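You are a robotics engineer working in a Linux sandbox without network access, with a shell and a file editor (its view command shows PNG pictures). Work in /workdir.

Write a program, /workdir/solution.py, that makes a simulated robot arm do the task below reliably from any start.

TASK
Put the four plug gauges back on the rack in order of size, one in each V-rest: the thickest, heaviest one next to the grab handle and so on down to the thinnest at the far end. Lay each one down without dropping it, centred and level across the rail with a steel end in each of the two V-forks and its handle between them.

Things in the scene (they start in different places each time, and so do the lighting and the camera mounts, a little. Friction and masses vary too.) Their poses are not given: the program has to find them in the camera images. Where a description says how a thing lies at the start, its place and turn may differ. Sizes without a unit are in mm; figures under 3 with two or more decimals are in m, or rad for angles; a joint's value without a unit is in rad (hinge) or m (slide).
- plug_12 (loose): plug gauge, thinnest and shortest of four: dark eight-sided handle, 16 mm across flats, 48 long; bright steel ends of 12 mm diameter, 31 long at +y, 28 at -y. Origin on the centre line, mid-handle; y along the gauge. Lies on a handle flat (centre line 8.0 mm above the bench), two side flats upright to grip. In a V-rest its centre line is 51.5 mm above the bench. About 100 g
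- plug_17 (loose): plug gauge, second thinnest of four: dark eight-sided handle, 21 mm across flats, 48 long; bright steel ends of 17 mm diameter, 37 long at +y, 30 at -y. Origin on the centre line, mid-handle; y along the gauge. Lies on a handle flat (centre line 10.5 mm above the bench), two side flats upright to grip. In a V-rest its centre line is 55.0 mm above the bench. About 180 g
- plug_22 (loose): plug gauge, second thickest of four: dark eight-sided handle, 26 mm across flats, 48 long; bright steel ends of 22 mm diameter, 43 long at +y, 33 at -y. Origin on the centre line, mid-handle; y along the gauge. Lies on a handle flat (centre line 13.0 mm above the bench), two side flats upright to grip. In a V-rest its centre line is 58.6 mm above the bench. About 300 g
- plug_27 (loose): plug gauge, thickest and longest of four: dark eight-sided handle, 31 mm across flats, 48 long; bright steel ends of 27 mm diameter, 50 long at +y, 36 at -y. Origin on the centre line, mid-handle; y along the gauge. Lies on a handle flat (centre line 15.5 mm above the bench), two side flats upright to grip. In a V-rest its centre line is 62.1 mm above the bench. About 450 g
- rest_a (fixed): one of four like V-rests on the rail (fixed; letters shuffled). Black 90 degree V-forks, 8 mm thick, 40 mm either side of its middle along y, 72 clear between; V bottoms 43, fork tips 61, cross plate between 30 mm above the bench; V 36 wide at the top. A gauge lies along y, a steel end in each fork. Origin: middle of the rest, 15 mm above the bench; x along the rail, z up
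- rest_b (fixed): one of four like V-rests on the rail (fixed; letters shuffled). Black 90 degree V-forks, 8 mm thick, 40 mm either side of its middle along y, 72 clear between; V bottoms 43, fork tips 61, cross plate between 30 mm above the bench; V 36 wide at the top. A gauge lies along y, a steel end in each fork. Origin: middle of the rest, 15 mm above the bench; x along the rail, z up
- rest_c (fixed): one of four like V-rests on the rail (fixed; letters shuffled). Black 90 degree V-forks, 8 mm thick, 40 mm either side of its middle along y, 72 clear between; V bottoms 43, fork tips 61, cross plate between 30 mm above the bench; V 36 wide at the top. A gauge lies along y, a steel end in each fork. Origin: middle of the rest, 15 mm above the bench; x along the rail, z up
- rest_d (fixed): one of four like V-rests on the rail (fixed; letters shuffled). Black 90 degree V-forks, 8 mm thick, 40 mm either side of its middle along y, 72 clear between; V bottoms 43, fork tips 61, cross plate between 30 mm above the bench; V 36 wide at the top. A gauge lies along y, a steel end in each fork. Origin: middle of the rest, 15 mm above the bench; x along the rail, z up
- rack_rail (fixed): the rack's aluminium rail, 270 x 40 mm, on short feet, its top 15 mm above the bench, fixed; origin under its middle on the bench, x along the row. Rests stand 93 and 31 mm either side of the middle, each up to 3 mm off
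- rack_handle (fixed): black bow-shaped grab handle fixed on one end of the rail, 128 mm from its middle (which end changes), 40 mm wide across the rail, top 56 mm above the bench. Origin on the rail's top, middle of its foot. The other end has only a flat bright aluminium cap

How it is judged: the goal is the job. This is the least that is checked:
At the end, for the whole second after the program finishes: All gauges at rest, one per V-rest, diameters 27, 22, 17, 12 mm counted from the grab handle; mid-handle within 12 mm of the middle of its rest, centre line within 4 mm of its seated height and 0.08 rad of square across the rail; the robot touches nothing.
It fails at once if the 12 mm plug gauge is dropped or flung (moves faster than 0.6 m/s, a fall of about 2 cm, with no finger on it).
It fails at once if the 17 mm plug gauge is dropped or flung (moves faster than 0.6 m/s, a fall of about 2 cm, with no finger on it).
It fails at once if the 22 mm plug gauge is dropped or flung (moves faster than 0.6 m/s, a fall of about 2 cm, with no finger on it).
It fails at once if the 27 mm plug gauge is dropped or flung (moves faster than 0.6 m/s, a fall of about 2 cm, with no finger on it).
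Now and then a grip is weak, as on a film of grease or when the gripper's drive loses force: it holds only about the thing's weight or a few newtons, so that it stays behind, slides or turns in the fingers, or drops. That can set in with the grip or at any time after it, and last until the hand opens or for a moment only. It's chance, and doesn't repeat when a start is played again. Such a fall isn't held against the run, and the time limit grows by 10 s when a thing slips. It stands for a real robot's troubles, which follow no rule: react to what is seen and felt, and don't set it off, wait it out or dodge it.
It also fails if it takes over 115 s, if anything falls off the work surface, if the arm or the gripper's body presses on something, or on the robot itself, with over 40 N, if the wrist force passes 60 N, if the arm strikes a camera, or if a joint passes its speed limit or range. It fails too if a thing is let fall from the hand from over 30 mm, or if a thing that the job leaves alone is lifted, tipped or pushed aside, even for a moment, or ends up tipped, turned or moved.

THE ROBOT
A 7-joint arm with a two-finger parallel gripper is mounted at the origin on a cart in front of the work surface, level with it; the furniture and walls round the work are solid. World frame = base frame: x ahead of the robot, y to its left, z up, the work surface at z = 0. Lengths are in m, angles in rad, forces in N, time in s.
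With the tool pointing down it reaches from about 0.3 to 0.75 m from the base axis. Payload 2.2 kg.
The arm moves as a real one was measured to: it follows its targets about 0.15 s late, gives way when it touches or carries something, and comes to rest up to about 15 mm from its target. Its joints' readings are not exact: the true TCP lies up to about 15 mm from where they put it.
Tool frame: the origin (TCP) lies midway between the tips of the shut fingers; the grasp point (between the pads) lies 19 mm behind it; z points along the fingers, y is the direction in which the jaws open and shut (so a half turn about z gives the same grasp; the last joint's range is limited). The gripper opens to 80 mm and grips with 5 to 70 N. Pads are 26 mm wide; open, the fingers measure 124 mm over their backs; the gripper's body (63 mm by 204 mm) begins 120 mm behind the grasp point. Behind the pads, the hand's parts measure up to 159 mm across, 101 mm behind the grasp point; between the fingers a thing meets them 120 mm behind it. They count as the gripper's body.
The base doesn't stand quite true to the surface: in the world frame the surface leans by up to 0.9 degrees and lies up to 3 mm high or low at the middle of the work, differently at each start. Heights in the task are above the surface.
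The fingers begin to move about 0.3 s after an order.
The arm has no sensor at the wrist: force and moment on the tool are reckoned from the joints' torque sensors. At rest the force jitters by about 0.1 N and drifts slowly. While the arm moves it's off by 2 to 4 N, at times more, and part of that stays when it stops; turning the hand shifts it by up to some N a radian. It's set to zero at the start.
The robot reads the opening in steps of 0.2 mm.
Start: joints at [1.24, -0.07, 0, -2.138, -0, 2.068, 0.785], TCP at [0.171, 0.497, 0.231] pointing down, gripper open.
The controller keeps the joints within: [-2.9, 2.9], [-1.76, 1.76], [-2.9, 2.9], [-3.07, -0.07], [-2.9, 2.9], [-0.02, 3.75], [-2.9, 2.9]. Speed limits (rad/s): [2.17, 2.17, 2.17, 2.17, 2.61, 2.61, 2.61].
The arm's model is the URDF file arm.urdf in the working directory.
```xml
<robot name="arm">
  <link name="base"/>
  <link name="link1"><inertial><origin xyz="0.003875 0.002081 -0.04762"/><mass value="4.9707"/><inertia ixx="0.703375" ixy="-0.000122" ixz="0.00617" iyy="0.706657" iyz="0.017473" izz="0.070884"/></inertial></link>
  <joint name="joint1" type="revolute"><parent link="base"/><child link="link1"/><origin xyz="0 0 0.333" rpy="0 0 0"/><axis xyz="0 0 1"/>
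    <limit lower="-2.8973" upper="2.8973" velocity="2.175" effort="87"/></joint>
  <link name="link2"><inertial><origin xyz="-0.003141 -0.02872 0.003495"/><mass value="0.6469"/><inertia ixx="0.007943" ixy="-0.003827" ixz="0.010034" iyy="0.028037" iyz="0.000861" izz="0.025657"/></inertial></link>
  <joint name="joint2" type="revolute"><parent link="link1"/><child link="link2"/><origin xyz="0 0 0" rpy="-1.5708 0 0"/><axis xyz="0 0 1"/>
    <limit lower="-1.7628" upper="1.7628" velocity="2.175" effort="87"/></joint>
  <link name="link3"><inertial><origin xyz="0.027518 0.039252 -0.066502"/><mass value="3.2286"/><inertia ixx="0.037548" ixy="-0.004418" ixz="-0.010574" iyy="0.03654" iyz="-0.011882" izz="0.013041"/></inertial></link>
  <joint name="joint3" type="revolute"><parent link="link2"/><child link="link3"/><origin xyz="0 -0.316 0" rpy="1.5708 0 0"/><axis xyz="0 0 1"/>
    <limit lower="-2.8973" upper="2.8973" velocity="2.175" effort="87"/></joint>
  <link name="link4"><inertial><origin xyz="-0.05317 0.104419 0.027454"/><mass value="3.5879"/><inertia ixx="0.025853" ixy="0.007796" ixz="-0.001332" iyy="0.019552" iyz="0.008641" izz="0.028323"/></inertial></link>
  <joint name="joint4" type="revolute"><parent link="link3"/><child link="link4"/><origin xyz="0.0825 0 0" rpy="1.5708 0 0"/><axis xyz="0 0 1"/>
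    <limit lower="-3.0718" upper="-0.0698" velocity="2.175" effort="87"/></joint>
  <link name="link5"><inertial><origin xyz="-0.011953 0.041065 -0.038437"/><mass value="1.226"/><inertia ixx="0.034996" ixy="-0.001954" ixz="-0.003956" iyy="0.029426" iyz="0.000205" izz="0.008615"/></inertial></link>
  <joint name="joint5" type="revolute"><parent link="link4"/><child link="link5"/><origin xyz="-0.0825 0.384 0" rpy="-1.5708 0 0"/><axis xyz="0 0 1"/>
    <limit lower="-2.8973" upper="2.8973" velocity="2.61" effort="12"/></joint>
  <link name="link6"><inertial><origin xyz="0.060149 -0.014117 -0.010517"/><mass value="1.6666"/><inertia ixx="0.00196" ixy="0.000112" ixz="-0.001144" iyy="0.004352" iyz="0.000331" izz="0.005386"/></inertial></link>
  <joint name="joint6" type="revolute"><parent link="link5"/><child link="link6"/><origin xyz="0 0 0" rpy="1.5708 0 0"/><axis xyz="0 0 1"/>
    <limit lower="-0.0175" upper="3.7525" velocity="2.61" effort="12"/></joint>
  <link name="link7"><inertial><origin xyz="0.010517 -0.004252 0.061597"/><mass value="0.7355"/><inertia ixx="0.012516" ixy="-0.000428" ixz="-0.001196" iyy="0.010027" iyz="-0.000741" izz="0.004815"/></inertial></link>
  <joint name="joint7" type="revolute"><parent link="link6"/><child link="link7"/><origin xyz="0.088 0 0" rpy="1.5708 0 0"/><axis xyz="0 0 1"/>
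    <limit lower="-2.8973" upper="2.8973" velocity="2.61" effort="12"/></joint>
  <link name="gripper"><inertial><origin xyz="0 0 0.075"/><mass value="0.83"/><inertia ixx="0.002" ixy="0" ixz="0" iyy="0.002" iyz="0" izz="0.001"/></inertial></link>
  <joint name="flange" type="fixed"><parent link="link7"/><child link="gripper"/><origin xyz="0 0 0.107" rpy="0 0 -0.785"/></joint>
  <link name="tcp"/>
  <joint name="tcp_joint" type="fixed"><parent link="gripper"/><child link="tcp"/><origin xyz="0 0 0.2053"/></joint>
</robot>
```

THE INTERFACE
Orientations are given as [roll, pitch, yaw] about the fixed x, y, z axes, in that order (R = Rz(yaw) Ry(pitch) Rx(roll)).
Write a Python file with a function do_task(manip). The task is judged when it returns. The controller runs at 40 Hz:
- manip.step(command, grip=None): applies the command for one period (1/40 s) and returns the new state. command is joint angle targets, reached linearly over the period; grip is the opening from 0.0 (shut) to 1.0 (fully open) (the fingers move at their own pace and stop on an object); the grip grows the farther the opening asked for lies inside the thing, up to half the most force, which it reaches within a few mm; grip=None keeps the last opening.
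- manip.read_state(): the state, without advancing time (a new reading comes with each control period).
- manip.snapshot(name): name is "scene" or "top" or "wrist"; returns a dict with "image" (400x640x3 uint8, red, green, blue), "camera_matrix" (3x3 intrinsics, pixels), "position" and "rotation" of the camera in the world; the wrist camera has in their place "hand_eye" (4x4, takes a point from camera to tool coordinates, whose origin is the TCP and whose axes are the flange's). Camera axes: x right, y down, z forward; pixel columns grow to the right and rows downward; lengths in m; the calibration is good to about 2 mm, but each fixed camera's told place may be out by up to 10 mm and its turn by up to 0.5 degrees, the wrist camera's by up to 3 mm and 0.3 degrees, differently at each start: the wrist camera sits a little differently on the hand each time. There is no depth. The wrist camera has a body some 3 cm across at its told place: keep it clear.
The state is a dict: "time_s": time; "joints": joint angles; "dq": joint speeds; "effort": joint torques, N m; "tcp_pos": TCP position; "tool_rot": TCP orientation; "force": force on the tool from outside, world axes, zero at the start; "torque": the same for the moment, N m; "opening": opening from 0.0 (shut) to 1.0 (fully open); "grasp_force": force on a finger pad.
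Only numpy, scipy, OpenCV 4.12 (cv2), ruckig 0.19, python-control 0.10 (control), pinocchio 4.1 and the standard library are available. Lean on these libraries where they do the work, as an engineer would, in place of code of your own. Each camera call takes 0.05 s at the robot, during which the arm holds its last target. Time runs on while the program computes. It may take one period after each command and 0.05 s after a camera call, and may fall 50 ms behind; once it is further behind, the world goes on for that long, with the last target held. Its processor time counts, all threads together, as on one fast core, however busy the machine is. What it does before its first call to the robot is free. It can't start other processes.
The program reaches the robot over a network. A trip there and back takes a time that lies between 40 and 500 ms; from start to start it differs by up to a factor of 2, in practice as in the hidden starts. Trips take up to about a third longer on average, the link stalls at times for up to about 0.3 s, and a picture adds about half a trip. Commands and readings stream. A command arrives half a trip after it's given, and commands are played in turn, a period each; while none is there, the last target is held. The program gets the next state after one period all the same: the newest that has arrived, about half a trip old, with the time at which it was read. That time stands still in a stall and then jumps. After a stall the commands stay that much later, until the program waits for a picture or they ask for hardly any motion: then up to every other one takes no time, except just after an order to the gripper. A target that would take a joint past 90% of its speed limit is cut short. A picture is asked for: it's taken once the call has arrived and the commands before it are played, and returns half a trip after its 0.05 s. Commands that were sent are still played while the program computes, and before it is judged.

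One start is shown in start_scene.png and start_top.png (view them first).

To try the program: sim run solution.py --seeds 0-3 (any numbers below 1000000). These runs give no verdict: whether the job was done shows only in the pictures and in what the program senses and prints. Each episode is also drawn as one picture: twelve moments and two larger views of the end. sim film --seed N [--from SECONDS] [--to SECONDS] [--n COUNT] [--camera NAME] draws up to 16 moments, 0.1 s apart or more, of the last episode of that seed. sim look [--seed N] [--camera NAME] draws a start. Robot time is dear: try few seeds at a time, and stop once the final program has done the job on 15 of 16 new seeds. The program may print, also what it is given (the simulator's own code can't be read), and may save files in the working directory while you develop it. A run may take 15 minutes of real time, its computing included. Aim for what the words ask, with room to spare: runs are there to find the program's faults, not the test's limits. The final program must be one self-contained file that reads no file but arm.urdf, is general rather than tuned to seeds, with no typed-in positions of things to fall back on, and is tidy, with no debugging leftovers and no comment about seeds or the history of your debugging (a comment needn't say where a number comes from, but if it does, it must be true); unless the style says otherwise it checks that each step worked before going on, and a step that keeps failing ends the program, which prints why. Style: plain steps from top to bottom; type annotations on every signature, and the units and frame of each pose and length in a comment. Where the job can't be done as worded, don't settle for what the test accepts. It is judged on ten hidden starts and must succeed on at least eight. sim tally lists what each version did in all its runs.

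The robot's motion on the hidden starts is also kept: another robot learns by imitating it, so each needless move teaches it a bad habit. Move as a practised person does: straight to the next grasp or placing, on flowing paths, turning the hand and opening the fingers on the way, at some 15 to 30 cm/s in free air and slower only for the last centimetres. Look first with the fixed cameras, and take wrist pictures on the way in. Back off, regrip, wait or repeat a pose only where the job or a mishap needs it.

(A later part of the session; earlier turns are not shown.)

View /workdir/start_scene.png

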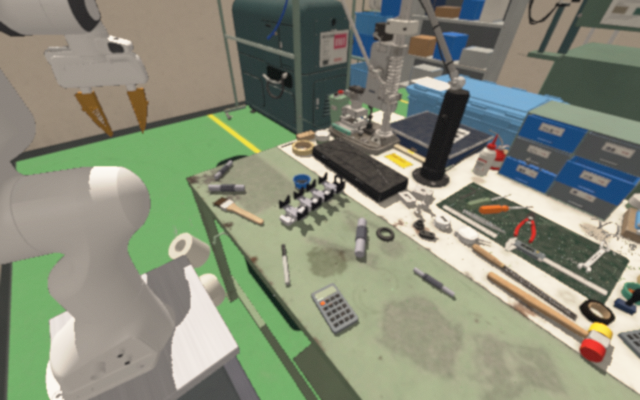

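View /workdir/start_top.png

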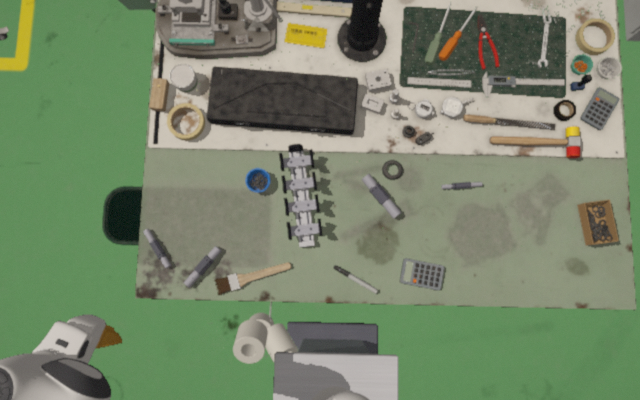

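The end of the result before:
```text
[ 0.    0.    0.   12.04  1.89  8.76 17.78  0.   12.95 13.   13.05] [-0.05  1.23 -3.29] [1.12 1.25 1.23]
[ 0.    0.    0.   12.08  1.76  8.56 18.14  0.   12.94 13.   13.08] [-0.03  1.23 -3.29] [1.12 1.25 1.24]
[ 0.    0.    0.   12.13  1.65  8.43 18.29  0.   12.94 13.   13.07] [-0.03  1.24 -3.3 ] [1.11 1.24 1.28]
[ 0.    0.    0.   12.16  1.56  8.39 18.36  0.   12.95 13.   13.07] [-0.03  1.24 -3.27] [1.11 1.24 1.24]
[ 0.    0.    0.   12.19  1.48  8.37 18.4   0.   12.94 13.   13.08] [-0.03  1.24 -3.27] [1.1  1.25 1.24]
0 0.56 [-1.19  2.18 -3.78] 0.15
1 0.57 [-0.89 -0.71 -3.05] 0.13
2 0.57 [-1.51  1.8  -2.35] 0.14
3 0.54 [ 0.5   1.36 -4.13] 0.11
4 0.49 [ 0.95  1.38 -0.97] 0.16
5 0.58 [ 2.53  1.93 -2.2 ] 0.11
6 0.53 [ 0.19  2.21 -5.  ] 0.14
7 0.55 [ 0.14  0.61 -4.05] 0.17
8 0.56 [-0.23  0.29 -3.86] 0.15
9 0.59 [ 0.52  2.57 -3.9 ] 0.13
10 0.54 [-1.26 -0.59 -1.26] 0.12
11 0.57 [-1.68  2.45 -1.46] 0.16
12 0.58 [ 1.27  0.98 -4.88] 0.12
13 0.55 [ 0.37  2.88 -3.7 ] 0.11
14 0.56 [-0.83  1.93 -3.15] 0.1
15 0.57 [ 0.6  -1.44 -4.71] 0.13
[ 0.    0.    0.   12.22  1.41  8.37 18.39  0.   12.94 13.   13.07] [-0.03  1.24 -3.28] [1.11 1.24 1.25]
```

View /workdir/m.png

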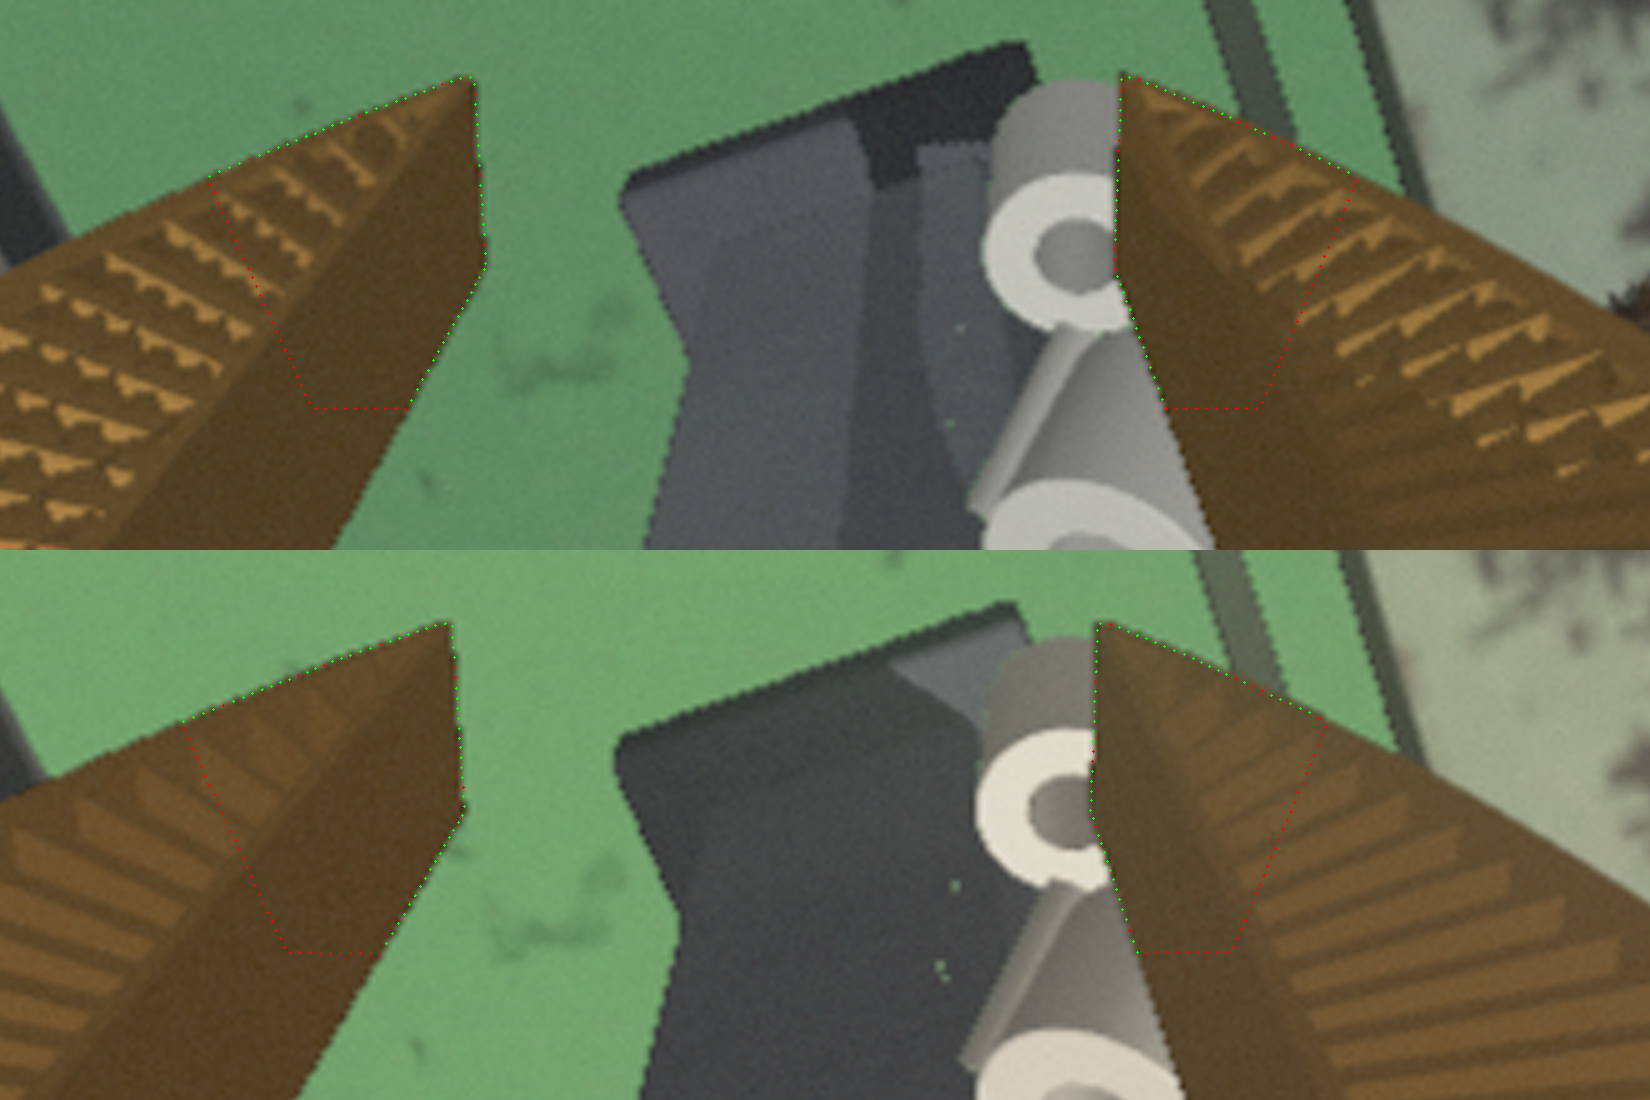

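```bash
cd /workdir; cat > solution.py <<'E'
"""Lay four plug gauges in the V-rests of their rack, thickest next to the grab handle.

The overhead camera finds the rack and the gauges. One wrist picture on the way in to each
grasp and each rest gives the exact pose, by fitting the outline of a solid model to it.

Units are m, rad, s, N and kg. "World" is the robot's base frame. A Frame is a 4x4 transform.
A Hand pose is (x, y, z, pitch, yaw) of the TCP in the world, fingers down; the tool's x axis
runs along a held gauge, and pitch tips it about the line along which the jaws close.
"""
from __future__ import annotations

from collections import deque
from collections.abc import Callable, Iterable, Sequence
from dataclasses import dataclass
from itertools import permutations
from typing import Any

import cv2
import numpy as np
import pinocchio as pin
from ruckig import InputParameter, Ruckig, Trajectory
from scipy.optimize import linear_sum_assignment
from scipy.spatial.transform import Rotation

cv2.setNumThreads(1)

Array = np.ndarray
Frame = np.ndarray
Hand = np.ndarray
Solid = tuple[Array, int]               # corners of a convex solid (n x 3, m) and its tone
Shape = Callable[[Array], list[Solid]]  # pose parameters -> solids in the world

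BLACK, HANDLE, STEEL, FINGER, COVER = range(5)  # tones; a COVER only hides what is behind it


@dataclass(frozen=True)
class Gauge:
    """Gauge frame: origin mid-handle on the centre line, y towards the longer end."""
    diameter: float   # m, steel ends
    flats: float      # m, across the handle
    long_end: float   # m
    short_end: float  # m
    seated: float     # m, centre line above the bench when in a rest
    mass: float       # kg

    def __str__(self) -> str:
        return f"{self.diameter * 1000:.0f} mm gauge"


GAUGES = (Gauge(0.027, 0.031, 0.050, 0.036, 0.0621, 0.45),  # in order from the grab handle
          Gauge(0.022, 0.026, 0.043, 0.033, 0.0586, 0.30),
          Gauge(0.017, 0.021, 0.037, 0.030, 0.0550, 0.18),
          Gauge(0.012, 0.016, 0.031, 0.028, 0.0515, 0.10))
HALF_HANDLE = 0.024  # m

# Rack frame: origin on the bench under the rail's middle, x towards the grab handle, z up.
REST_X = np.array([0.093, 0.031, -0.031, -0.093])  # m, in the order of GAUGES
GRAB_HANDLE_X = 0.128                              # m
FORK_Y = (0.036, 0.044)                            # m, a fork's two faces
HALF_FORK = ((0, 0.043), (0.018, 0.061), (0.021, 0.061), (0.021, 0.032), (0, 0.032))  # (x, z), m

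# The last 35 mm of the open +y finger as the wrist camera sees it: corners, m, tool frame.
FINGER_TIP = np.array([(0.0122, 0.04, 0), (-0.013, 0.04, 0), (0.0122, 0.0414, 0),
                       (0.013, 0.0484, -0.015), (0.013, 0.0584, -0.035),
                       (0.013, 0.04, -0.035), (-0.013, 0.04, -0.035), (-0.013, 0.05, -0.035)])

PERIOD = 1 / 40        # s
FULL_OPENING = 0.080   # m
TRAVEL_HEIGHT = 0.105  # m, fingertips above the bench; clears a loaded rack
TIP_HEIGHT = 0.003     # m, fingertips above the handle's underside at a grasp
TRAVEL_SPEED = 0.28    # m/s
CREEP_SPEED = 0.035    # m/s, for the last centimetre or two
TURN_SPEED = 1.5       # rad/s
MAX_TRIES = 4          # per gauge


class Mishap(Exception):
    """A step did not work; the message says why."""


# ---------------------------------------------------------------- geometry

def frame(position: Sequence[float], rpy: Sequence[float]) -> Frame:
    """Frame from a position (m) and roll, pitch, yaw (rad)."""
    result = np.eye(4)
    result[:3, :3] = Rotation.from_euler("xyz", rpy).as_matrix()
    result[:3, 3] = position
    return result


def nudged(pose: Frame, change: Sequence[float]) -> Frame:
    """The pose shifted (m) and turned (rotation vector, rad) along its own axes."""
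    step = np.eye(4)
    step[:3, :3] = pin.exp3(np.array(change[3:6], float))
    step[:3, 3] = change[:3]
    return pose @ step


def placed(pose: Frame, solids: list[Solid]) -> list[Solid]:
    """The solids taken from their own frame to the frame that the pose is given in."""
    return [(corners @ pose[:3, :3].T + pose[:3, 3], tone) for corners, tone in solids]


def hand_frame(hand: Hand) -> Frame:
    return frame(hand[:3], (np.pi, hand[3], hand[4]))


def heading(axis: Array, near: float) -> tuple[float, float]:
    """Hand pitch and yaw (rad) along a world axis, taken in the direction closest to a yaw."""
    yaw = near + (np.arctan2(axis[1], axis[0]) - near + np.pi / 2) % np.pi - np.pi / 2
    return float(-np.arctan2(axis[2], axis[:2] @ [np.cos(yaw), np.sin(yaw)])), float(yaw)


def gauge_solids(gauge: Gauge) -> list[Solid]:
    """Handle and steel ends in the gauge frame."""
    def prism(radius: float, sides: int, start: float, end: float) -> Array:
        angles = (np.arange(sides) + 0.5) * 2 * np.pi / sides
        return np.array([(radius * np.cos(a), y, radius * np.sin(a))
                         for y in (start, end) for a in angles])
    return [(prism(gauge.flats / 2 / np.cos(np.pi / 8), 8, -HALF_HANDLE, HALF_HANDLE), HANDLE),
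            (prism(gauge.diameter / 2, 24, HALF_HANDLE, HALF_HANDLE + gauge.long_end), STEEL),
            (prism(gauge.diameter / 2, 24, -HALF_HANDLE, -HALF_HANDLE - gauge.short_end), STEEL)]


def balance_point(gauge: Gauge) -> float:
    """Centroid along the gauge frame's y, m."""
    lengths = np.array([2 * HALF_HANDLE, gauge.long_end, gauge.short_end])
    areas = np.array([0.828 * gauge.flats ** 2] + [np.pi / 4 * gauge.diameter ** 2] * 2)
    middles = np.array([0, 1, -1]) * (HALF_HANDLE + lengths / 2)
    return float(np.average(middles, weights=areas * lengths))


def covers(solids: list[Solid]) -> list[Solid]:
    return [(corners, COVER) for corners, _ in solids]


# ---------------------------------------------------------------- pictures

class View:
    """A picture with the camera's pose in the world."""

    def __init__(self, shot: dict[str, Any], camera: Frame) -> None:
        self.eye = camera[:3, 3]
        self.projection = shot["camera_matrix"] @ np.linalg.inv(camera)[:3]
        smooth = cv2.GaussianBlur(shot["image"].astype(np.float32), (0, 0), 0.6)
        red, green, blue = cv2.split(cv2.log(smooth + 15))
        self.light = (red + green + blue) / 3
        self.blueness = 4 * (blue - green)  # tells metal from the bench, in shadow too
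        # One image per tone, higher on a solid of that tone than beside it.
        self.tones = [-np.minimum(self.light, 4.55), self.blueness - 0.6 * self.light,
                      self.blueness + 0.4 * self.light, np.clip(2 * (red - blue), 0, 1.3)]
        orange = (red - blue > 0.38) & (red - green > 0.12)
        self.fingers = cv2.dilate(orange.astype(np.uint8), np.ones((5, 5), np.uint8)) > 0

    def pixels(self, points: Array) -> Array:
        """World points (n x 3, m) as pixels (n x 2)."""
        scaled = points @ self.projection[:, :3].T + self.projection[:, 3]
        return scaled[:, :2] / scaled[:, 2:]

    def plan(self, image: Array, plane: Frame, half: tuple[int, int], cell: float) -> Array:
        """The image mapped on a frame's xy plane: half (x, y) cells of `cell` m each way."""
        grid = np.array([[cell, 0, -cell * half[0]], [0, cell, -cell * half[1]],
                         [0, 0, 0], [0, 0, 1]])
        return cv2.warpPerspective(image, self.projection @ plane @ grid,
                                   (2 * half[0] + 1, 2 * half[1] + 1),
                                   flags=cv2.INTER_LINEAR | cv2.WARP_INVERSE_MAP,
                                   borderMode=cv2.BORDER_REPLICATE)


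# ---------------------------------------------------------------- rough search by templates

def match(view: View, image: Array, template: Array, cell: float, centre: Sequence[float],
          radius: float, yaws: Iterable[float]) -> list[tuple[float, Frame]]:
    """Level world poses within a radius (m) of centre where a template fits, best first."""
    span = round(radius / cell)
    half = (span + template.shape[1] // 2, span + template.shape[0] // 2)
    hits = []
    for yaw in yaws:
        plane = frame(centre, (0, 0, yaw))
        score = cv2.matchTemplate(view.plan(image, plane, half, cell), template,
                                  cv2.TM_CCOEFF_NORMED)
        peaks = (score == cv2.dilate(score, np.ones((9, 9), np.uint8))) & (score > 0.35)
        hits += [(float(score[i, j]), nudged(plane, ((j - span) * cell, (i - span) * cell, 0, 0, 0, 0)))
                 for i, j in zip(*np.nonzero(peaks))]
    return sorted(hits, key=lambda hit: -hit[0])


def template_grid(half_x: float, half_y: float, cell: float) -> tuple[Array, Array]:
    """The x and y (m) of a template's cells."""
    nx, ny = round(half_x / cell), round(half_y / cell)
    return np.meshgrid(np.arange(-nx, nx + 1) * cell, np.arange(-ny, ny + 1) * cell)


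def inside(margin: Array) -> Array:
    """1 where a margin (m) is positive, 0 where negative, blurred like a picture's edge."""
    return np.clip(margin / 0.004 + 0.5, 0, 1)


def gauge_template(gauge: Gauge, cell: float) -> Array:
    """Light and blueness of a gauge seen from above, relative to the bench."""
    x, y = template_grid(0.026, 0.086, cell)
    handle = inside(gauge.flats / 2 - abs(x)) * inside(HALF_HANDLE - abs(y))
    ends = (inside(gauge.diameter / 2 - abs(x)) * inside(abs(y) - HALF_HANDLE)
            * inside(HALF_HANDLE + gauge.long_end - y) * inside(HALF_HANDLE + gauge.short_end + y))
    return np.dstack([0.2 * ends - 0.5 * handle, 0.55 * handle + 0.45 * ends]).astype(np.float32)


def find_rack(view: View) -> Frame:
    """The rack frame in the world, from the overhead picture."""
    cell = 0.004
    x, y = template_grid(0.12, 0.052, cell)
    along = abs(x[..., None] - REST_X).min(axis=-1)
    forks = inside(0.021 - along) * inside(0.005 - abs(abs(y) - 0.04))
    metal = np.maximum(inside(0.02 - abs(y)), inside(0.014 - along) * inside(0.035 - abs(y)))
    template = (0.4 * metal - forks).astype(np.float32)
    hits = match(view, view.light, template, cell, (0.5, 0, 0.046), 0.3,
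                 np.radians(np.arange(0, 180, 5)))
    if not hits or hits[0][0] < 0.5:
        raise Mishap("the rack is not to be seen")
    rough = hits[0][1]
    yaws = np.arctan2(rough[1, 0], rough[0, 0]) + np.radians(np.arange(-3, 4))
    rack = match(view, view.light, template, cell, rough[:3, 3], 0.008, yaws)[0][1]
    ends = [view.plan(view.light, nudged(rack, (side * GRAB_HANDLE_X, 0, 0, 0, 0, 0)),
                      (1, 6), 0.002).mean() for side in (1, -1)]
    if abs(ends[0] - ends[1]) < 0.25:
        raise Mishap("cannot tell which end of the rack has the grab handle")
    return nudged(rack, (0, 0, -rack[2, 3], 0, 0, 0 if ends[0] < ends[1] else np.pi))


def two_ended(view: View, pose: Frame) -> bool:
    """Whether both ends stand out from what lies beside them, unlike those of a capped pen."""
    for side in (1, -1):
        end = nudged(pose, (0, side * 0.039, 0, 0, 0, 0))
        across = np.array([view.plan(image, end, (10, 4), 0.002).mean(axis=0)
                           for image in (view.light, view.blueness)])
        beside = (across[:, :2].mean(axis=1) + across[:, -2:].mean(axis=1)) / 2
        if np.linalg.norm(across[:, 9:12].mean(axis=1) - beside) < 0.15:
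            return False
    return True


def find_gauges(view: View, wanted: Sequence[Gauge]) -> dict[Gauge, Frame]:
    """World poses of the wanted gauges, lying on the bench within the arm's reach."""
    image = cv2.merge([view.light, view.blueness])
    spots: list[Frame] = []
    for _, pose in match(view, image, gauge_template(GAUGES[1], 0.005), 0.005, (0.45, 0, 0.015),
                         0.58, np.radians(np.arange(0, 180, 10))):
        if (len(spots) < 7 and 0.28 < np.hypot(*pose[:2, 3]) < 0.78 and pose[0, 3] > 0.2
                and all(np.linalg.norm(pose[:3, 3] - spot[:3, 3]) > 0.025 for spot in spots)
                and two_ended(view, pose)):
            spots.append(pose)
    scores = np.zeros((len(wanted), len(spots)))
    poses = {}
    for row, gauge in enumerate(wanted):
        template = gauge_template(gauge, 0.002)
        for column, spot in enumerate(spots):
            yaws = np.arctan2(spot[1, 0], spot[0, 0]) + np.radians([-4, 0, 4, 176, 180, 184])
            hits = match(view, image, template, 0.002, spot[:3, 3], 0.012, yaws)
            if hits:
                scores[row, column], poses[row, column] = hits[0]
    found = {wanted[row]: poses[row, column]
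             for row, column in zip(*linear_sum_assignment(-scores)) if scores[row, column] > 0.6}
    for gauge in wanted:
        if gauge not in found:
            raise Mishap(f"the {gauge} is not to be seen")
        found[gauge][2, 3] = gauge.flats / 2
    return found


# ---------------------------------------------------------------- exact poses from outlines

def corners_of(solids: list[Solid]) -> Array:
    return np.vstack([corners for corners, _ in solids])


def outline(view: View, solids: list[Solid], spacing: float) -> tuple[Array, Array, Array, Array]:
    """Points every `spacing` pixels along the solids' visible outlines.

    Returns their weights on the solids' corners, their pixels, outward normals and tones.
    """
    corners = corners_of(solids)
    projected = view.pixels(corners)
    first = np.cumsum([0] + [len(points) for points, _ in solids])
    nearness = [(tone == COVER) - np.linalg.norm(points.mean(axis=0) - view.eye)
                for points, tone in solids]
    painted = np.full(view.light.shape, 255, np.uint8)
    pieces = []
    for index in np.argsort(nearness):
        tone = solids[index][1]
        own = projected[first[index]:first[index + 1]].astype(np.float32)
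        start = first[index] + cv2.convexHull(own, returnPoints=False)[:, 0]
        end = np.roll(start, -1)
        cv2.fillConvexPoly(painted, np.round(projected[start] * 16).astype(np.int32), tone, shift=4)
        if tone != COVER:
            side = projected[end] - projected[start]
            length = np.linalg.norm(side, axis=1) + 1e-9
            run = np.r_[0, np.cumsum(length)]
            at = np.arange(spacing / 2, run[-1], spacing)
            k = np.searchsorted(run, at) - 1
            pieces.append((start[k], end[k], (at - run[k]) / length[k],
                           side[k, ::-1] * [1, -1] / length[k, None], np.full(len(k), tone)))
    start, end, share, normals, tones = map(np.concatenate, zip(*pieces))
    weights = np.zeros((len(start), len(corners)))
    weights[np.arange(len(start)), start] = 1 - share
    weights[np.arange(len(start)), end] = share
    pixels = view.pixels(weights @ corners)
    keep = ((pixels > 4) & (pixels < np.array(painted.shape[::-1]) - 5)).all(axis=1)
    weights, pixels, normals, tones = weights[keep], pixels[keep], normals[keep], tones[keep]
    within, beyond = (pick_pixels(painted, pixels + step * normals) for step in (-1.5, 2.5))
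    keep = (within == tones) & (beyond != tones) & (beyond != COVER)
    return weights[keep], pixels[keep], normals[keep], tones[keep]


def pick_pixels(image: Array, pixels: Array) -> Array:
    columns, rows = np.round(pixels).astype(int).T
    return image[rows, columns]


def nearest_edges(view: View, pixels: Array, normals: Array, tones: Array,
                  reach: float) -> tuple[Array, Array]:
    """Distance (pixels) along each normal to the edge within reach, and whether there is one."""
    steps = np.arange(-reach - 1, reach + 1.01, 0.5)
    lines = (pixels[:, None] + steps[:, None] * normals[:, None]).astype(np.float32)
    profile = np.zeros(lines.shape[:2], np.float32)
    for tone in np.unique(tones):
        profile[tones == tone] = cv2.remap(view.tones[tone], lines[tones == tone], None,
                                           cv2.INTER_LINEAR, borderMode=cv2.BORDER_REPLICATE)
    fall, steps = profile[:, :-4] - profile[:, 4:], steps[2:-2]
    best = np.clip((fall * np.exp(-0.5 * (steps / reach) ** 2)).argmax(axis=1), 1, len(steps) - 2)
    before, peak, after = (fall[np.arange(len(best)), best + k] for k in (-1, 0, 1))
    between = np.clip(0.5 * (after - before) / np.maximum(2 * peak - before - after, 1e-6), -1, 1)
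    return steps[best] + 0.5 * between, (peak > 0.15) & (peak >= before) & (peak >= after)


def slide(view: View, shape: Shape, starts: Iterable[Array], reach: int) -> Array:
    """Of the starts, each slid up to `reach` pixels by its x and y, the one best on the edges."""
    slopes: dict[int, list[Array]] = {}
    best_score, best, shift = -1.0, np.zeros(0), np.zeros(2)
    for start in starts:
        _, pixels, normals, tones = outline(view, shape(start), 6)
        for tone in set(tones) - set(slopes):
            soft = cv2.GaussianBlur(view.tones[tone], (0, 0), 1.5)
            dx, dy = (cv2.Sobel(soft, cv2.CV_32F, 1 - k, k) / 8 for k in (0, 1))
            scale = ~view.fingers / (cv2.magnitude(dx, dy) + 0.06)
            slopes[tone] = [np.pad(dx * scale, reach), np.pad(dy * scale, reach)]
        score = np.zeros((reach + 1, reach + 1), np.float32)
        for (x, y), (nx, ny), tone in zip(np.round(pixels).astype(int), normals.tolist(), tones):
            dx, dy = (s[y:y + 2 * reach + 1:2, x:x + 2 * reach + 1:2] for s in slopes[tone])
            score += np.maximum(-nx * dx - ny * dy, 0) ** 2 / len(pixels)
        if score.max() > best_score:
            row, column = np.unravel_index(score.argmax(), score.shape)
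            best_score, best, shift = score.max(), start, 2 * np.array([column, row]) - reach
    axes = np.eye(len(best))[:2]
    middles = np.array([view.pixels(corners_of(shape(best + 0.001 * axis))).mean(axis=0)
                        for axis in (0, *axes)])
    return best + np.linalg.solve((middles[1:] - middles[0]).T / 0.001, shift) @ axes


def fit(view: View, shape: Shape, spread: Sequence[float], start: Array | None = None,
        reaches: Sequence[float] = (6, 4, 3, 2, 2)) -> tuple[Array, float]:
    """Parameters (expected to be 0 +- spread) that lay the shape's outline on the picture's edges.

    Also returns the share of the outline that then lies on an edge.
    """
    scale = np.array(spread)
    values = np.zeros(len(scale)) if start is None else start
    support = 0.0
    for reach in reaches:
        samples = outline(view, shape(values), 3)
        seen = (samples[3] == FINGER) | ~pick_pixels(view.fingers, samples[1])
        if seen.sum() < 20:
            return values, 0.0
        weights, pixels, normals, tones = (part[seen] for part in samples)
        miss, found = nearest_edges(view, pixels, normals, tones, reach)
        jacobian = np.stack([
            ((view.pixels(weights @ corners_of(shape(values + 0.001 * step))) - pixels)
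             * normals).sum(axis=1) / 0.001 for step in np.diag(scale)], axis=1)
        change = np.zeros(len(scale))
        for _ in range(5):
            trust = found / (1 + ((miss - jacobian @ change) * 4 / reach) ** 2) ** 2
            change = np.linalg.solve(jacobian.T @ (trust[:, None] * jacobian) + np.eye(len(scale)),
                                     jacobian.T @ (trust * miss) - values / scale)
        values = values + change * scale
        support = float(np.mean(found & (abs(miss - jacobian @ change) < 1)))
    return values, support


def camera_error(shot: dict[str, Any]) -> Array:
    """How far (m, tool frame) the wrist camera is from its told place, by the open fingertips."""
    def shape(shift: Array) -> list[Solid]:
        return [(FINGER_TIP * [1, side, 1] + shift, FINGER) for side in (1, -1)]
    shift, support = fit(View(shot, shot["hand_eye"]), shape, [0.003] * 3, None, (8, 6, 4, 3, 2, 2))
    return -shift if support > 0.35 else np.zeros(3)


def measure_gauge(view: View, gauge: Gauge, guess: Frame) -> tuple[Frame, float]:
    """World pose of a gauge lying within about 3 cm of a guess, and the fit's support."""
    solids = gauge_solids(gauge)
    fits = []
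    for pose in (guess, nudged(guess, (0, 0, 0, 0, 0, np.pi))):
        def shape(change: Array) -> list[Solid]:
            return placed(nudged(pose, change), solids)
        start = slide(view, shape, [np.array([0, 0, z, 0, 0, 0]) for z in (-0.012, 0, 0.012)], 40)
        change, support = fit(view, shape, (0.02, 0.02, 0.02, 0.02, 0.02, 0.1), start)
        fits.append((nudged(pose, change), support))
    return max(fits, key=lambda result: result[1])


def measure_held(view: View, gauge: Gauge, guess: Frame) -> tuple[Frame, float]:
    """World pose of the gauge between the fingers, where it may have slid or turned."""
    solids = gauge_solids(gauge)

    def shape(change: Array) -> list[Solid]:
        return placed(nudged(guess, change), solids)
    change, support = fit(view, shape, (0.002, 0.005, 0.003, 0.05, 0.02, 0.02))
    return nudged(guess, change), support


def measure_rests(view: View, rack: Frame, filled: Iterable[Gauge],
                  in_front: list[Solid]) -> tuple[Frame, dict[Gauge, Frame]]:
    """The rack frame and each gauge's seated pose in the world, from a rough rack frame."""
    halves = [(np.array([(sx * x, sy * y, z) for x, z in HALF_FORK for y in FORK_Y]), BLACK)
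              for sx in (1, -1) for sy in (1, -1)]
    rests = [halves + (covers(placed(frame((0, 0, gauge.seated), (0, 0, 0)), gauge_solids(gauge)))
                       if gauge in filled else []) for gauge in GAUGES]

    def forks(change: Array) -> list[Solid]:
        return placed(nudged(rack, change), [(corners + [x, 0, 0], tone) for x, rest
                                             in zip(REST_X + change[6:], rests) for corners, tone in rest])
    start = slide(view, forks, [z * np.eye(10)[2] for z in (-0.01, 0, 0.01)], 36)
    change, support = fit(view, lambda change: forks(change) + covers(in_front),
                          (0.02, 0.02, 0.02, 0.03, 0.03, 0.1) + (0.002,) * 4, start)
    if support < 0.4:
        raise Mishap("the wrist camera cannot make out the rests")
    rack = nudged(rack, change)
    return rack, {gauge: nudged(rack, (x, 0, gauge.seated, 0, 0, 0))
                  for gauge, x in zip(GAUGES, REST_X + change[6:])}


# ---------------------------------------------------------------- paths

def ramp(distance: float, speed: float, acceleration: float = 0.9) -> Array:
    """Progress from 0 to 1, one value a period, of a jerk-limited move (m, m/s, m/s^2)."""
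    move = InputParameter(1)
    move.target_position = [max(distance, 0.002)]
    move.max_velocity, move.max_acceleration, move.max_jerk = [speed], [acceleration], [5.0]
    course = Trajectory(1)
    Ruckig(1).calculate(move, course)
    times = np.arange(PERIOD, course.duration + PERIOD, PERIOD)
    return np.array([course.at_time(t)[0][0] for t in times]) / move.target_position[0]


def blend(start: Hand, moves: Sequence[tuple[int, Array, Hand]]) -> Array:
    """Path of overlapping moves, each given as (first period, progress, change of pose)."""
    path = np.tile(start, (max(first + len(progress) for first, progress, _ in moves), 1))
    for first, progress, change in moves:
        path += np.outer(np.interp(np.arange(len(path)) - first, np.arange(len(progress)),
                                   progress, left=0), change)
    return path


UP = np.array([0, 0, 1.0, 0, 0])


def sweep_ramp(change: Hand) -> Array:
    """Progress of a straight move that turns the hand on the way."""
    turn = np.abs(change[3:]).max() * TRAVEL_SPEED / TURN_SPEED
    return ramp(max(np.linalg.norm(change[:3]), turn), TRAVEL_SPEED)


def travel_path(start: Hand, goal: Hand, rise: float) -> tuple[Array, int]:
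    """Rise (m), bend over towards the goal and go there; also the period at which it is clear."""
    lift = ramp(rise, 0.22)
    clear = int(np.searchsorted(lift, 0.55)) if rise > 0.002 else 0
    across = goal - start - rise * UP
    return blend(start, [(0, lift, rise * UP), (clear, sweep_ramp(across), across)]), clear


def descent_path(start: Hand, goal: Hand, creep: float) -> Array:
    """Line up while coming down, and slow down for the last `creep` m."""
    aside = (goal - start) * (1 - UP)
    line_up = sweep_ramp(aside)
    drop = start[2] - goal[2] - creep
    fast = ramp(drop, 0.16, 0.7)
    first = max(0, len(line_up) - len(fast))
    return blend(start, [(0, line_up, aside), (first, fast, -drop * UP),
                         (first + len(fast) - 8, ramp(creep, CREEP_SPEED), -creep * UP)])


# ---------------------------------------------------------------- the arm

class Arm:
    """Follows Hand poses, making up for the arm's lag, friction and give."""

    # The arm behaves as springs at the joints and at the flange, with dry friction.
    JOINT_SPRING = np.diag([40.0, 30, 50, 25, 35, 25, 10])           # N m/rad
    FLANGE_SPRING = np.diag([750.0, 750, 750, 15, 15, 15])           # N/m, N m/rad
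    FRICTION = np.array([0.95, 1.2, 0.0, 0.5, 0.0, 0.75, 0.3])       # N m
    TORQUE_BIAS = np.array([0.0, -0.85, 0.0, 0.4, 0.0, 0.0, -0.05])  # N m
    LEAD = 0.08       # s
    TRIM_RATE = 2.5   # 1/s
    READING_BIAS = np.zeros(7)  # rad, true joint angle less its reading

    def __init__(self, manip: Any) -> None:
        self.model = pin.buildModelFromUrdf("arm.urdf")
        self.data = self.model.createData()
        self.tcp, self.flange = self.model.getFrameId("tcp"), self.model.getFrameId("gripper")
        self.manip = manip
        self.state = manip.read_state()
        self.joints = self.state["joints"] + self.READING_BIAS  # rad, for the aim
        self.aim = np.array([0, 0, 0, 0, self.state["tool_rot"][2]])
        self.aim = self.pose()
        self.recent = deque([self.aim] * 16, maxlen=16)  # aims the arm may still be following
        self.trim = np.zeros(5)        # added to the aim to cancel the error that is left
        self.trimming = np.ones(5)     # 1 for each part of the pose that is being trimmed
        self.push = np.zeros(7)        # rad, added to the joint targets
        self.load = 0.0                # kg in the hand
        self.gap = FULL_OPENING        # m, opening asked for
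        self.camera_shift = camera_error(manip.snapshot("wrist"))

    def tool_at(self, joints: Array) -> Frame:
        pin.framesForwardKinematics(self.model, self.data, joints)
        return self.data.oMf[self.tcp].homogeneous

    def tool(self) -> Frame:
        """The tool frame in the world now."""
        return self.tool_at(self.state["joints"] + self.READING_BIAS)

    def pose(self) -> Hand:
        tool = self.tool()
        return np.r_[tool[:3, 3], heading(tool[:3, 0], self.aim[4])]

    def opening(self) -> float:
        """Gap between the fingers, m."""
        return self.state["opening"] * FULL_OPENING

    def jacobian(self, joints: Array, link: int) -> Array:
        return pin.computeFrameJacobian(self.model, self.data, joints, link, pin.LOCAL_WORLD_ALIGNED)

    def solve(self, hand: Hand, joints: Array) -> Array:
        """Joint angles for a pose close to that of the given ones, with the elbow upright."""
        goal = hand_frame(hand)
        for _ in range(2):
            now = self.tool_at(joints)
            error = np.r_[goal[:3, 3] - now[:3, 3], pin.log3(goal[:3, :3] @ now[:3, :3].T),
                          self.READING_BIAS[2] - joints[2]]
            joints = joints + np.linalg.solve(
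                np.vstack([self.jacobian(joints, self.tcp), np.eye(7)[2]]), error)
        return joints

    def step(self, aim: Hand) -> None:
        """Aim for a pose for one period."""
        joints = self.solve(aim, self.joints)
        speed = (joints - self.joints) / PERIOD
        self.joints, self.aim = joints, aim
        self.recent.append(aim)
        flange = self.jacobian(joints, self.flange)
        torque = (self.FRICTION * np.tanh(speed / 0.008) + self.TORQUE_BIAS
                  + self.jacobian(joints, self.tcp)[2] * self.load * 9.81)
        spring = self.JOINT_SPRING + flange.T @ self.FLANGE_SPRING @ flange
        self.push += 0.4 * (np.linalg.solve(spring, torque) + self.LEAD * speed - self.push)
        target = self.solve(aim + self.trim, joints) + self.push - self.READING_BIAS
        read_at = self.state["time_s"]
        self.state = self.manip.step(np.clip(target, self.model.lowerPositionLimit + 0.03,
                                             self.model.upperPositionLimit - 0.03),
                                     self.gap / FULL_OPENING)
        if self.state["time_s"] > read_at:
            self.update_trim()

    def update_trim(self) -> None:
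        """Integrate the distance to the recent path, which leaves the link's delay out of it."""
        aims = np.array(self.recent)[:-3]
        metric = np.array([1, 1, 1, 0.1, 0.1])  # a rad counts as 0.1 m
        misses, legs = (aims[:-1] - self.pose()) * metric, np.diff(aims, axis=0) * metric
        along = np.clip(-(misses * legs).sum(axis=1) / ((legs ** 2).sum(axis=1) + 1e-12), 0, 1)
        misses += along[:, None] * legs
        miss = np.clip(misses[np.linalg.norm(misses, axis=1).argmin()], -0.004, 0.004)
        self.trim += self.TRIM_RATE * PERIOD * self.trimming * miss / metric
        self.trim = np.clip(self.trim, -0.008 / metric, 0.008 / metric)

    def follow(self, path: Array, alarm: Callable[[], bool] = lambda: False,
               grip: tuple[int, float] | None = None) -> bool:
        """Run a path; on alarm, brake along it and return False. grip is (period, gap in m)."""
        at, pace, last = -1.0, 1.0, len(path) - 1
        while at < last:
            if pace < 1 or alarm():
                pace -= 0.125
                if pace <= 0:
                    return False
            at = min(max(at + pace, 0), last)
            if grip and at >= grip[0] and pace == 1:
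                self.gap = grip[1]
            index = int(at)
            self.step(path[index] + (at - index) * (path[min(index + 1, last)] - path[index]))
        return pace == 1

    def hold(self, until: Callable[[], bool], timeout: float) -> bool:
        """Keep still until a condition is met, for at most timeout s."""
        for _ in range(round(timeout / PERIOD)):
            if until():
                return True
            self.step(self.aim)
        return until()

    def wrist_view(self) -> View:
        """A wrist picture, taken as the arm comes to a stop."""
        self.hold(lambda: np.abs(self.state["dq"]).max() < 0.12, 0.6)
        shot = self.manip.snapshot("wrist")
        self.state = self.manip.read_state()
        return View(shot, self.tool() @ frame(self.camera_shift, (0, 0, 0)) @ shot["hand_eye"])

    def overhead_view(self) -> View:
        shot = self.manip.snapshot("top")
        return View(shot, frame(shot["position"], shot["rotation"]))


# ---------------------------------------------------------------- the job

@dataclass
class Bench:
    """What is known of the scene, all in the world frame."""
    rack: Frame
    loose: dict[Gauge, Frame]
    seated: dict[Gauge, Frame]
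    level: float = 0.0  # m, height of the bench where it was last measured


def hand_yaws(pose: Frame) -> list[float]:
    """Hand yaws (rad) along a frame's y axis that keep the last joint well inside its range."""
    straight = np.arctan2(pose[1, 3], pose[0, 3]) + np.pi / 4  # yaw with the last joint at zero
    yaw = heading(pose[:3, 1], straight)[1]
    return [y for y in (yaw - np.pi, yaw, yaw + np.pi) if abs(y - straight) < 2.55]


def nominal_seat(rack: Frame, gauge: Gauge) -> Frame:
    return nudged(rack, (REST_X[GAUGES.index(gauge)], 0, gauge.seated, 0, 0, 0))


def next_gauge(arm: Arm, bench: Bench) -> Gauge:
    """The first gauge of the order with the shortest empty-handed travel."""
    def distance(order: Sequence[Gauge]) -> float:
        starts = [arm.aim[:2]] + [nominal_seat(bench.rack, gauge)[:2, 3] for gauge in order]
        return sum(np.linalg.norm(bench.loose[gauge][:2, 3] - start)
                   for gauge, start in zip(order, starts))
    return min(permutations(bench.loose), key=distance)[0]


def go_above(arm: Arm, bench: Bench, spot: Frame, yaw: float, gap: float | None = None,
             alarm: Callable[[], bool] = lambda: False) -> bool:
    """Travel to above a world spot, setting the fingers' gap (m) once they are clear."""
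    height = bench.level + TRAVEL_HEIGHT
    path, clear = travel_path(arm.aim, np.r_[spot[:2, 3], height, 0, yaw], max(height - arm.aim[2], 0))
    arm.trimming[:] = 1
    return arm.follow(path, alarm, None if gap is None else (clear, gap))


def blocked_alarm(arm: Arm) -> Callable[[], bool]:
    """An alarm for a push on the tool well beyond what it feels now."""
    before = arm.state["force"].copy()
    return lambda: np.linalg.norm(arm.state["force"] - before) > 15


def pick_up(arm: Arm, bench: Bench, gauge: Gauge) -> Frame:
    """Grasp a gauge at its balance point; returns its pose in the tool frame."""
    guess = bench.loose[gauge]
    seat_yaws = hand_yaws(nominal_seat(bench.rack, gauge))
    yaw = min(hand_yaws(guess),
              key=lambda y: abs(y - arm.aim[4]) + min(abs(y - other) for other in seat_yaws))
    go_above(arm, bench, guess, yaw, gauge.flats + 0.034)

    pose, support = measure_gauge(arm.wrist_view(), gauge, guess)
    if support < 0.5:
        raise Mishap(f"the wrist camera cannot make out the {gauge}")
    bench.loose[gauge] = pose
    bench.level = pose[2, 3] - gauge.flats / 2
    grasp = np.r_[pose[:2, 3] + balance_point(gauge) * pose[:2, 1], bench.level + TIP_HEIGHT,
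                  0, heading(pose[:3, 1], yaw)[1]]

    arm.gap = gauge.flats + 0.018
    if not arm.follow(descent_path(arm.aim, grasp, 0.012), blocked_alarm(arm)):
        raise Mishap(f"the fingers met something on the way down to the {gauge}")
    arm.gap = 0.0
    arm.hold(lambda: arm.opening() < gauge.flats + 0.008, 1.5)
    arm.trimming[:] = 0
    arm.hold(lambda: arm.state["grasp_force"] > 20, 0.6)
    if abs(arm.opening() - gauge.flats) > 0.003:
        raise Mishap(f"the fingers did not close on the handle of the {gauge}")

    held = np.linalg.inv(arm.tool()) @ pose
    along = np.sign(held[0, 1])
    return frame((held[0, 3], 0, held[2, 3]), (np.pi, 0, along * np.pi / 2))


def lay_down(arm: Arm, bench: Bench, gauge: Gauge, held: Frame) -> None:
    """Carry the gauge (held: its pose in the tool frame) to its rest, seat it and let go."""
    def lost() -> bool:
        return arm.opening() < gauge.flats - 0.003

    seat = nominal_seat(bench.rack, gauge)
    yaw = min(hand_yaws(seat), key=lambda y: abs(y - arm.aim[4]))
    arm.load = gauge.mass
    if not go_above(arm, bench, seat, yaw, alarm=lost):
        raise Mishap(f"the {gauge} slipped out of the fingers")

    view, tool = arm.wrist_view(), arm.tool()
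    pose, support = measure_held(view, gauge, tool @ held)
    held = np.linalg.inv(tool) @ pose
    bench.rack, seats = measure_rests(view, bench.rack, bench.seated, placed(pose, gauge_solids(gauge)))
    bench.level = seats[gauge][2, 3] - gauge.seated
    pitch, yaw = heading(seats[gauge][:3, 1], yaw)
    goal = np.r_[seats[gauge][:3, 3], pitch + heading(held[:3, 1], 0)[0], yaw]
    goal[:3] -= hand_frame(goal)[:3, :3] @ held[:3, 3]

    path = descent_path(arm.aim, goal - 0.004 * UP, 0.014)
    touch = int(np.argmax(path[:, 2] < goal[2] + 0.001))
    blocked = blocked_alarm(arm)
    if not arm.follow(path[:touch], lambda: lost() or blocked()):
        raise Mishap(f"the {gauge} did not come down to its rest")
    arm.trimming[:] = 0
    arm.load = 0.0
    arm.follow(path[touch:])
    arm.hold(lambda: np.abs(arm.state["dq"]).max() < 0.02, 0.6)
    print(f"{gauge}: support {support:.2f} touch-down {np.round((arm.pose() - goal) * 1000, 1)}")

    arm.gap = gauge.flats + 0.012
    arm.follow(blend(arm.aim, [(6, ramp(0.004, CREEP_SPEED), (arm.pose()[2] - arm.aim[2]) * UP)]))
    if not arm.hold(lambda: arm.opening() > gauge.flats + 0.007, 1.5):
        raise Mishap("the fingers do not open")
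    bench.seated[gauge] = seats[gauge]
    del bench.loose[gauge]


def do_task(manip: Any) -> None:
    arm = Arm(manip)
    try:
        view = arm.overhead_view()
        bench = Bench(find_rack(view), find_gauges(view, GAUGES), {})
        while bench.loose:
            gauge = next_gauge(arm, bench)
            lay_down(arm, bench, gauge, pick_up(arm, bench, gauge))
        go_above(arm, bench, arm.tool(), arm.aim[4])
        arm.wrist_view()
    except Mishap as mishap:
        print(f"Stopped: {mishap}.")
E
cat > wrap.py <<'E'

# ---- development wrapper
import pickle as _pk, time as _tm, traceback as _tb
_inner=do_task
class _M:
    def __init__(s,m): s.m=m; s.log=[]; s.pics=[]; s.arm=None
    def read_state(s): return s.m.read_state()
    def step(s,c,g=None):
        st=s.m.step(c,g); a=_A[0]; s.log.append(dict(cmd=np.array(c),grip=g,aim=a.aim.copy(),trim=a.trim.copy(),st=st,pos=a.tool_at(st['joints']+a.READING_BIAS)[:3,3].copy())); return st
    def snapshot(s,n):
        r=s.m.snapshot(n); s.pics.append((n,r,s.m.read_state(),len(s.log))); return r
_A=[]; _calls=[]; _oi=Arm.__init__
def _init(self,m): _A[:]=[self]; _oi(self,m)
Arm.__init__=_init
def _wrap(name):
    f=globals()[name]
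    def g(*a,**k):
        r=f(*a,**k); cv=lambda x:GAUGES.index(x) if isinstance(x,Gauge) else {GAUGES.index(k):v.copy() for k,v in x.items()} if isinstance(x,dict) and all(isinstance(k,Gauge) for k in x) else None if isinstance(x,(View,dict)) else tuple(map(cv,x)) if isinstance(x,tuple) else x
        _calls.append((name,len(_m.pics)-1,cv(a),cv(r))); return r
    globals()[name]=g
for _n in ('measure_gauge','measure_held','measure_rests','camera_error','find_rack','find_gauges'): _wrap(_n)
def do_task(manip):
    global _m
    _m=_M(manip); _calls.clear()
    try: _inner(_m)
    except Exception: print(_tb.format_exc())
    finally: _pk.dump(dict(log=_m.log,pics=_m.pics,calls=_calls,bias=Arm.READING_BIAS),open('data/last.pkl','wb'))
E
cat > run.sh <<'E'
cat solution.py wrap.py $EXTRA > dbg.py
for s in "$@"; do rm -f data/last.pkl; sim run dbg.py --seeds $s | grep -v '^1 run'; mv data/last.pkl data/r$s.pkl; done
E
cat > t5.py <<'E'
from solution import *
import pickle,time
np.set_printoptions(precision=3,suppress=True,linewidth=170)
for k in range(16):
    d=pickle.load(open(f'data/a{k}.pkl','rb')); s=d['top']; t=time.time(); v=View(s,frame(s['position'],s['rotation'])); r=find_rack(v); t1=time.time(); g=find_gauges(v,GAUGES)
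    print(k,r[:2,3],r[:2,0],*[g[x][:2,3] for x in GAUGES],round(t1-t,2),round(time.time()-t1,2))
for k in (0,11):
    log,pics,s=pickle.load(open(f'data/m{k}.pkl','rb'))
    for p in [pics[i] for i in (0,2,5,8,9,12)]:
        o=p[2]['opening']*.04-.04; sh=lambda x:[((FINGER_TIP+[0,o,0])*[1,sd,1]+x,FINGER) for sd in (1,-1)]
        x,su=fit(View(p[1],p[1]['hand_eye']),sh,[.01]*3,None,(8,6,4,3,2,2)); print(k,round(p[2]['opening']*80,1),x*1000,round(su,2))
E
python t5.py
```

```text
0 [0.559 0.086] [-0.883  0.469] [0.472 0.469] [ 0.551 -0.075] [ 0.548 -0.354] [0.559 0.29 ] 0.07 0.39
1 [0.554 0.065] [0.899 0.438] [ 0.484 -0.243] [0.476 0.288] [0.514 0.448] [ 0.547 -0.305] 0.06 0.38
2 [0.564 0.032] [-0.914  0.407] [0.581 0.383] [ 0.585 -0.248] [0.49  0.281] [ 0.449 -0.153] 0.06 0.38
3 [0.551 0.065] [0.996 0.087] [ 0.619 -0.221] [0.393 0.271] [ 0.478 -0.202] [0.501 0.442] 0.06 0.38
4 [0.586 0.052] [-0.906  0.423] [ 0.451 -0.158] [ 0.546 -0.229] [0.453 0.274] [0.525 0.373] 0.06 0.38
5 [0.562 0.091] [-0.974  0.225] [0.455 0.424] [ 0.535 -0.065] [0.582 0.198] [ 0.603 -0.209] 0.06 0.39
6 [ 0.544 -0.044] [ 0.993 -0.122] [ 0.526 -0.192] [ 0.661 -0.251] [0.413 0.432] [0.501 0.226] 0.06 0.39
7 [0.561 0.058] [ 0.966 -0.259] [ 0.564 -0.187] [ 0.458 -0.11 ] [0.507 0.378] [0.543 0.268] 0.06 0.39
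8 [0.558 0.094] [-0.961 -0.276] [0.58  0.362] [ 0.466 -0.179] [0.482 0.262] [ 0.544 -0.253] 0.06 0.39
9 [0.599 0.031] [-0.961 -0.276] [ 0.552 -0.255] [ 0.477 -0.162] [0.536 0.392] [0.454 0.28 ] 0.06 0.39
10 [0.591 0.027] [ 0.934 -0.358] [ 0.438 -0.169] [ 0.554 -0.251] [0.542 0.369] [0.453 0.288] 0.06 0.38
11 [0.566 0.15 ] [-0.891  0.454] [0.581 0.382] [ 0.459 -0.196] [0.473 0.322] [ 0.512 -0.14 ] 0.06 0.34
12 [0.553 0.1  ] [-0.946  0.326] [ 0.477 -0.154] [0.44  0.291] [ 0.549 -0.232] [0.531 0.389] 0.06 0.35
13 [0.595 0.091] [ 0.97  -0.242] [0.445 0.303] [0.573 0.382] [ 0.58  -0.254] [ 0.452 -0.158] 0.06 0.36
14 [0.585 0.048] [0.934 0.358] [0.564 0.393] [ 0.476 -0.14 ] [0.47  0.281] [ 0.56  -0.227] 0.06 0.35
15 [0.57  0.113] [-0.899  0.438] [0.558 0.232] [ 0.509 -0.257] [ 0.585 -0.093] [0.469 0.309] 0.06 0.34
0 80.0 [-1.196  2.193 -3.723] 0.57
0 56.0 [-1.459  2.024 -2.937] 0.48
0 56.0 [-1.278  2.023 -2.187] 0.53
0 27.9 [-1.331  2.117 -1.45 ] 0.52
0 27.9 [-1.605  2.094 -1.1  ] 0.51
0 56.0 [-1.347  1.989 -2.003] 0.53
11 80.0 [-1.693  2.467 -1.53 ] 0.54
11 56.0 [-1.746  2.349 -2.217] 0.55
11 56.0 [-1.644  2.239 -1.389] 0.57
11 27.9 [-1.558  2.297 -1.069] 0.54
11 27.9 [-1.527  2.341 -1.379] 0.54
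11 56.0 [-1.704  2.414 -1.44 ] 0.56
```

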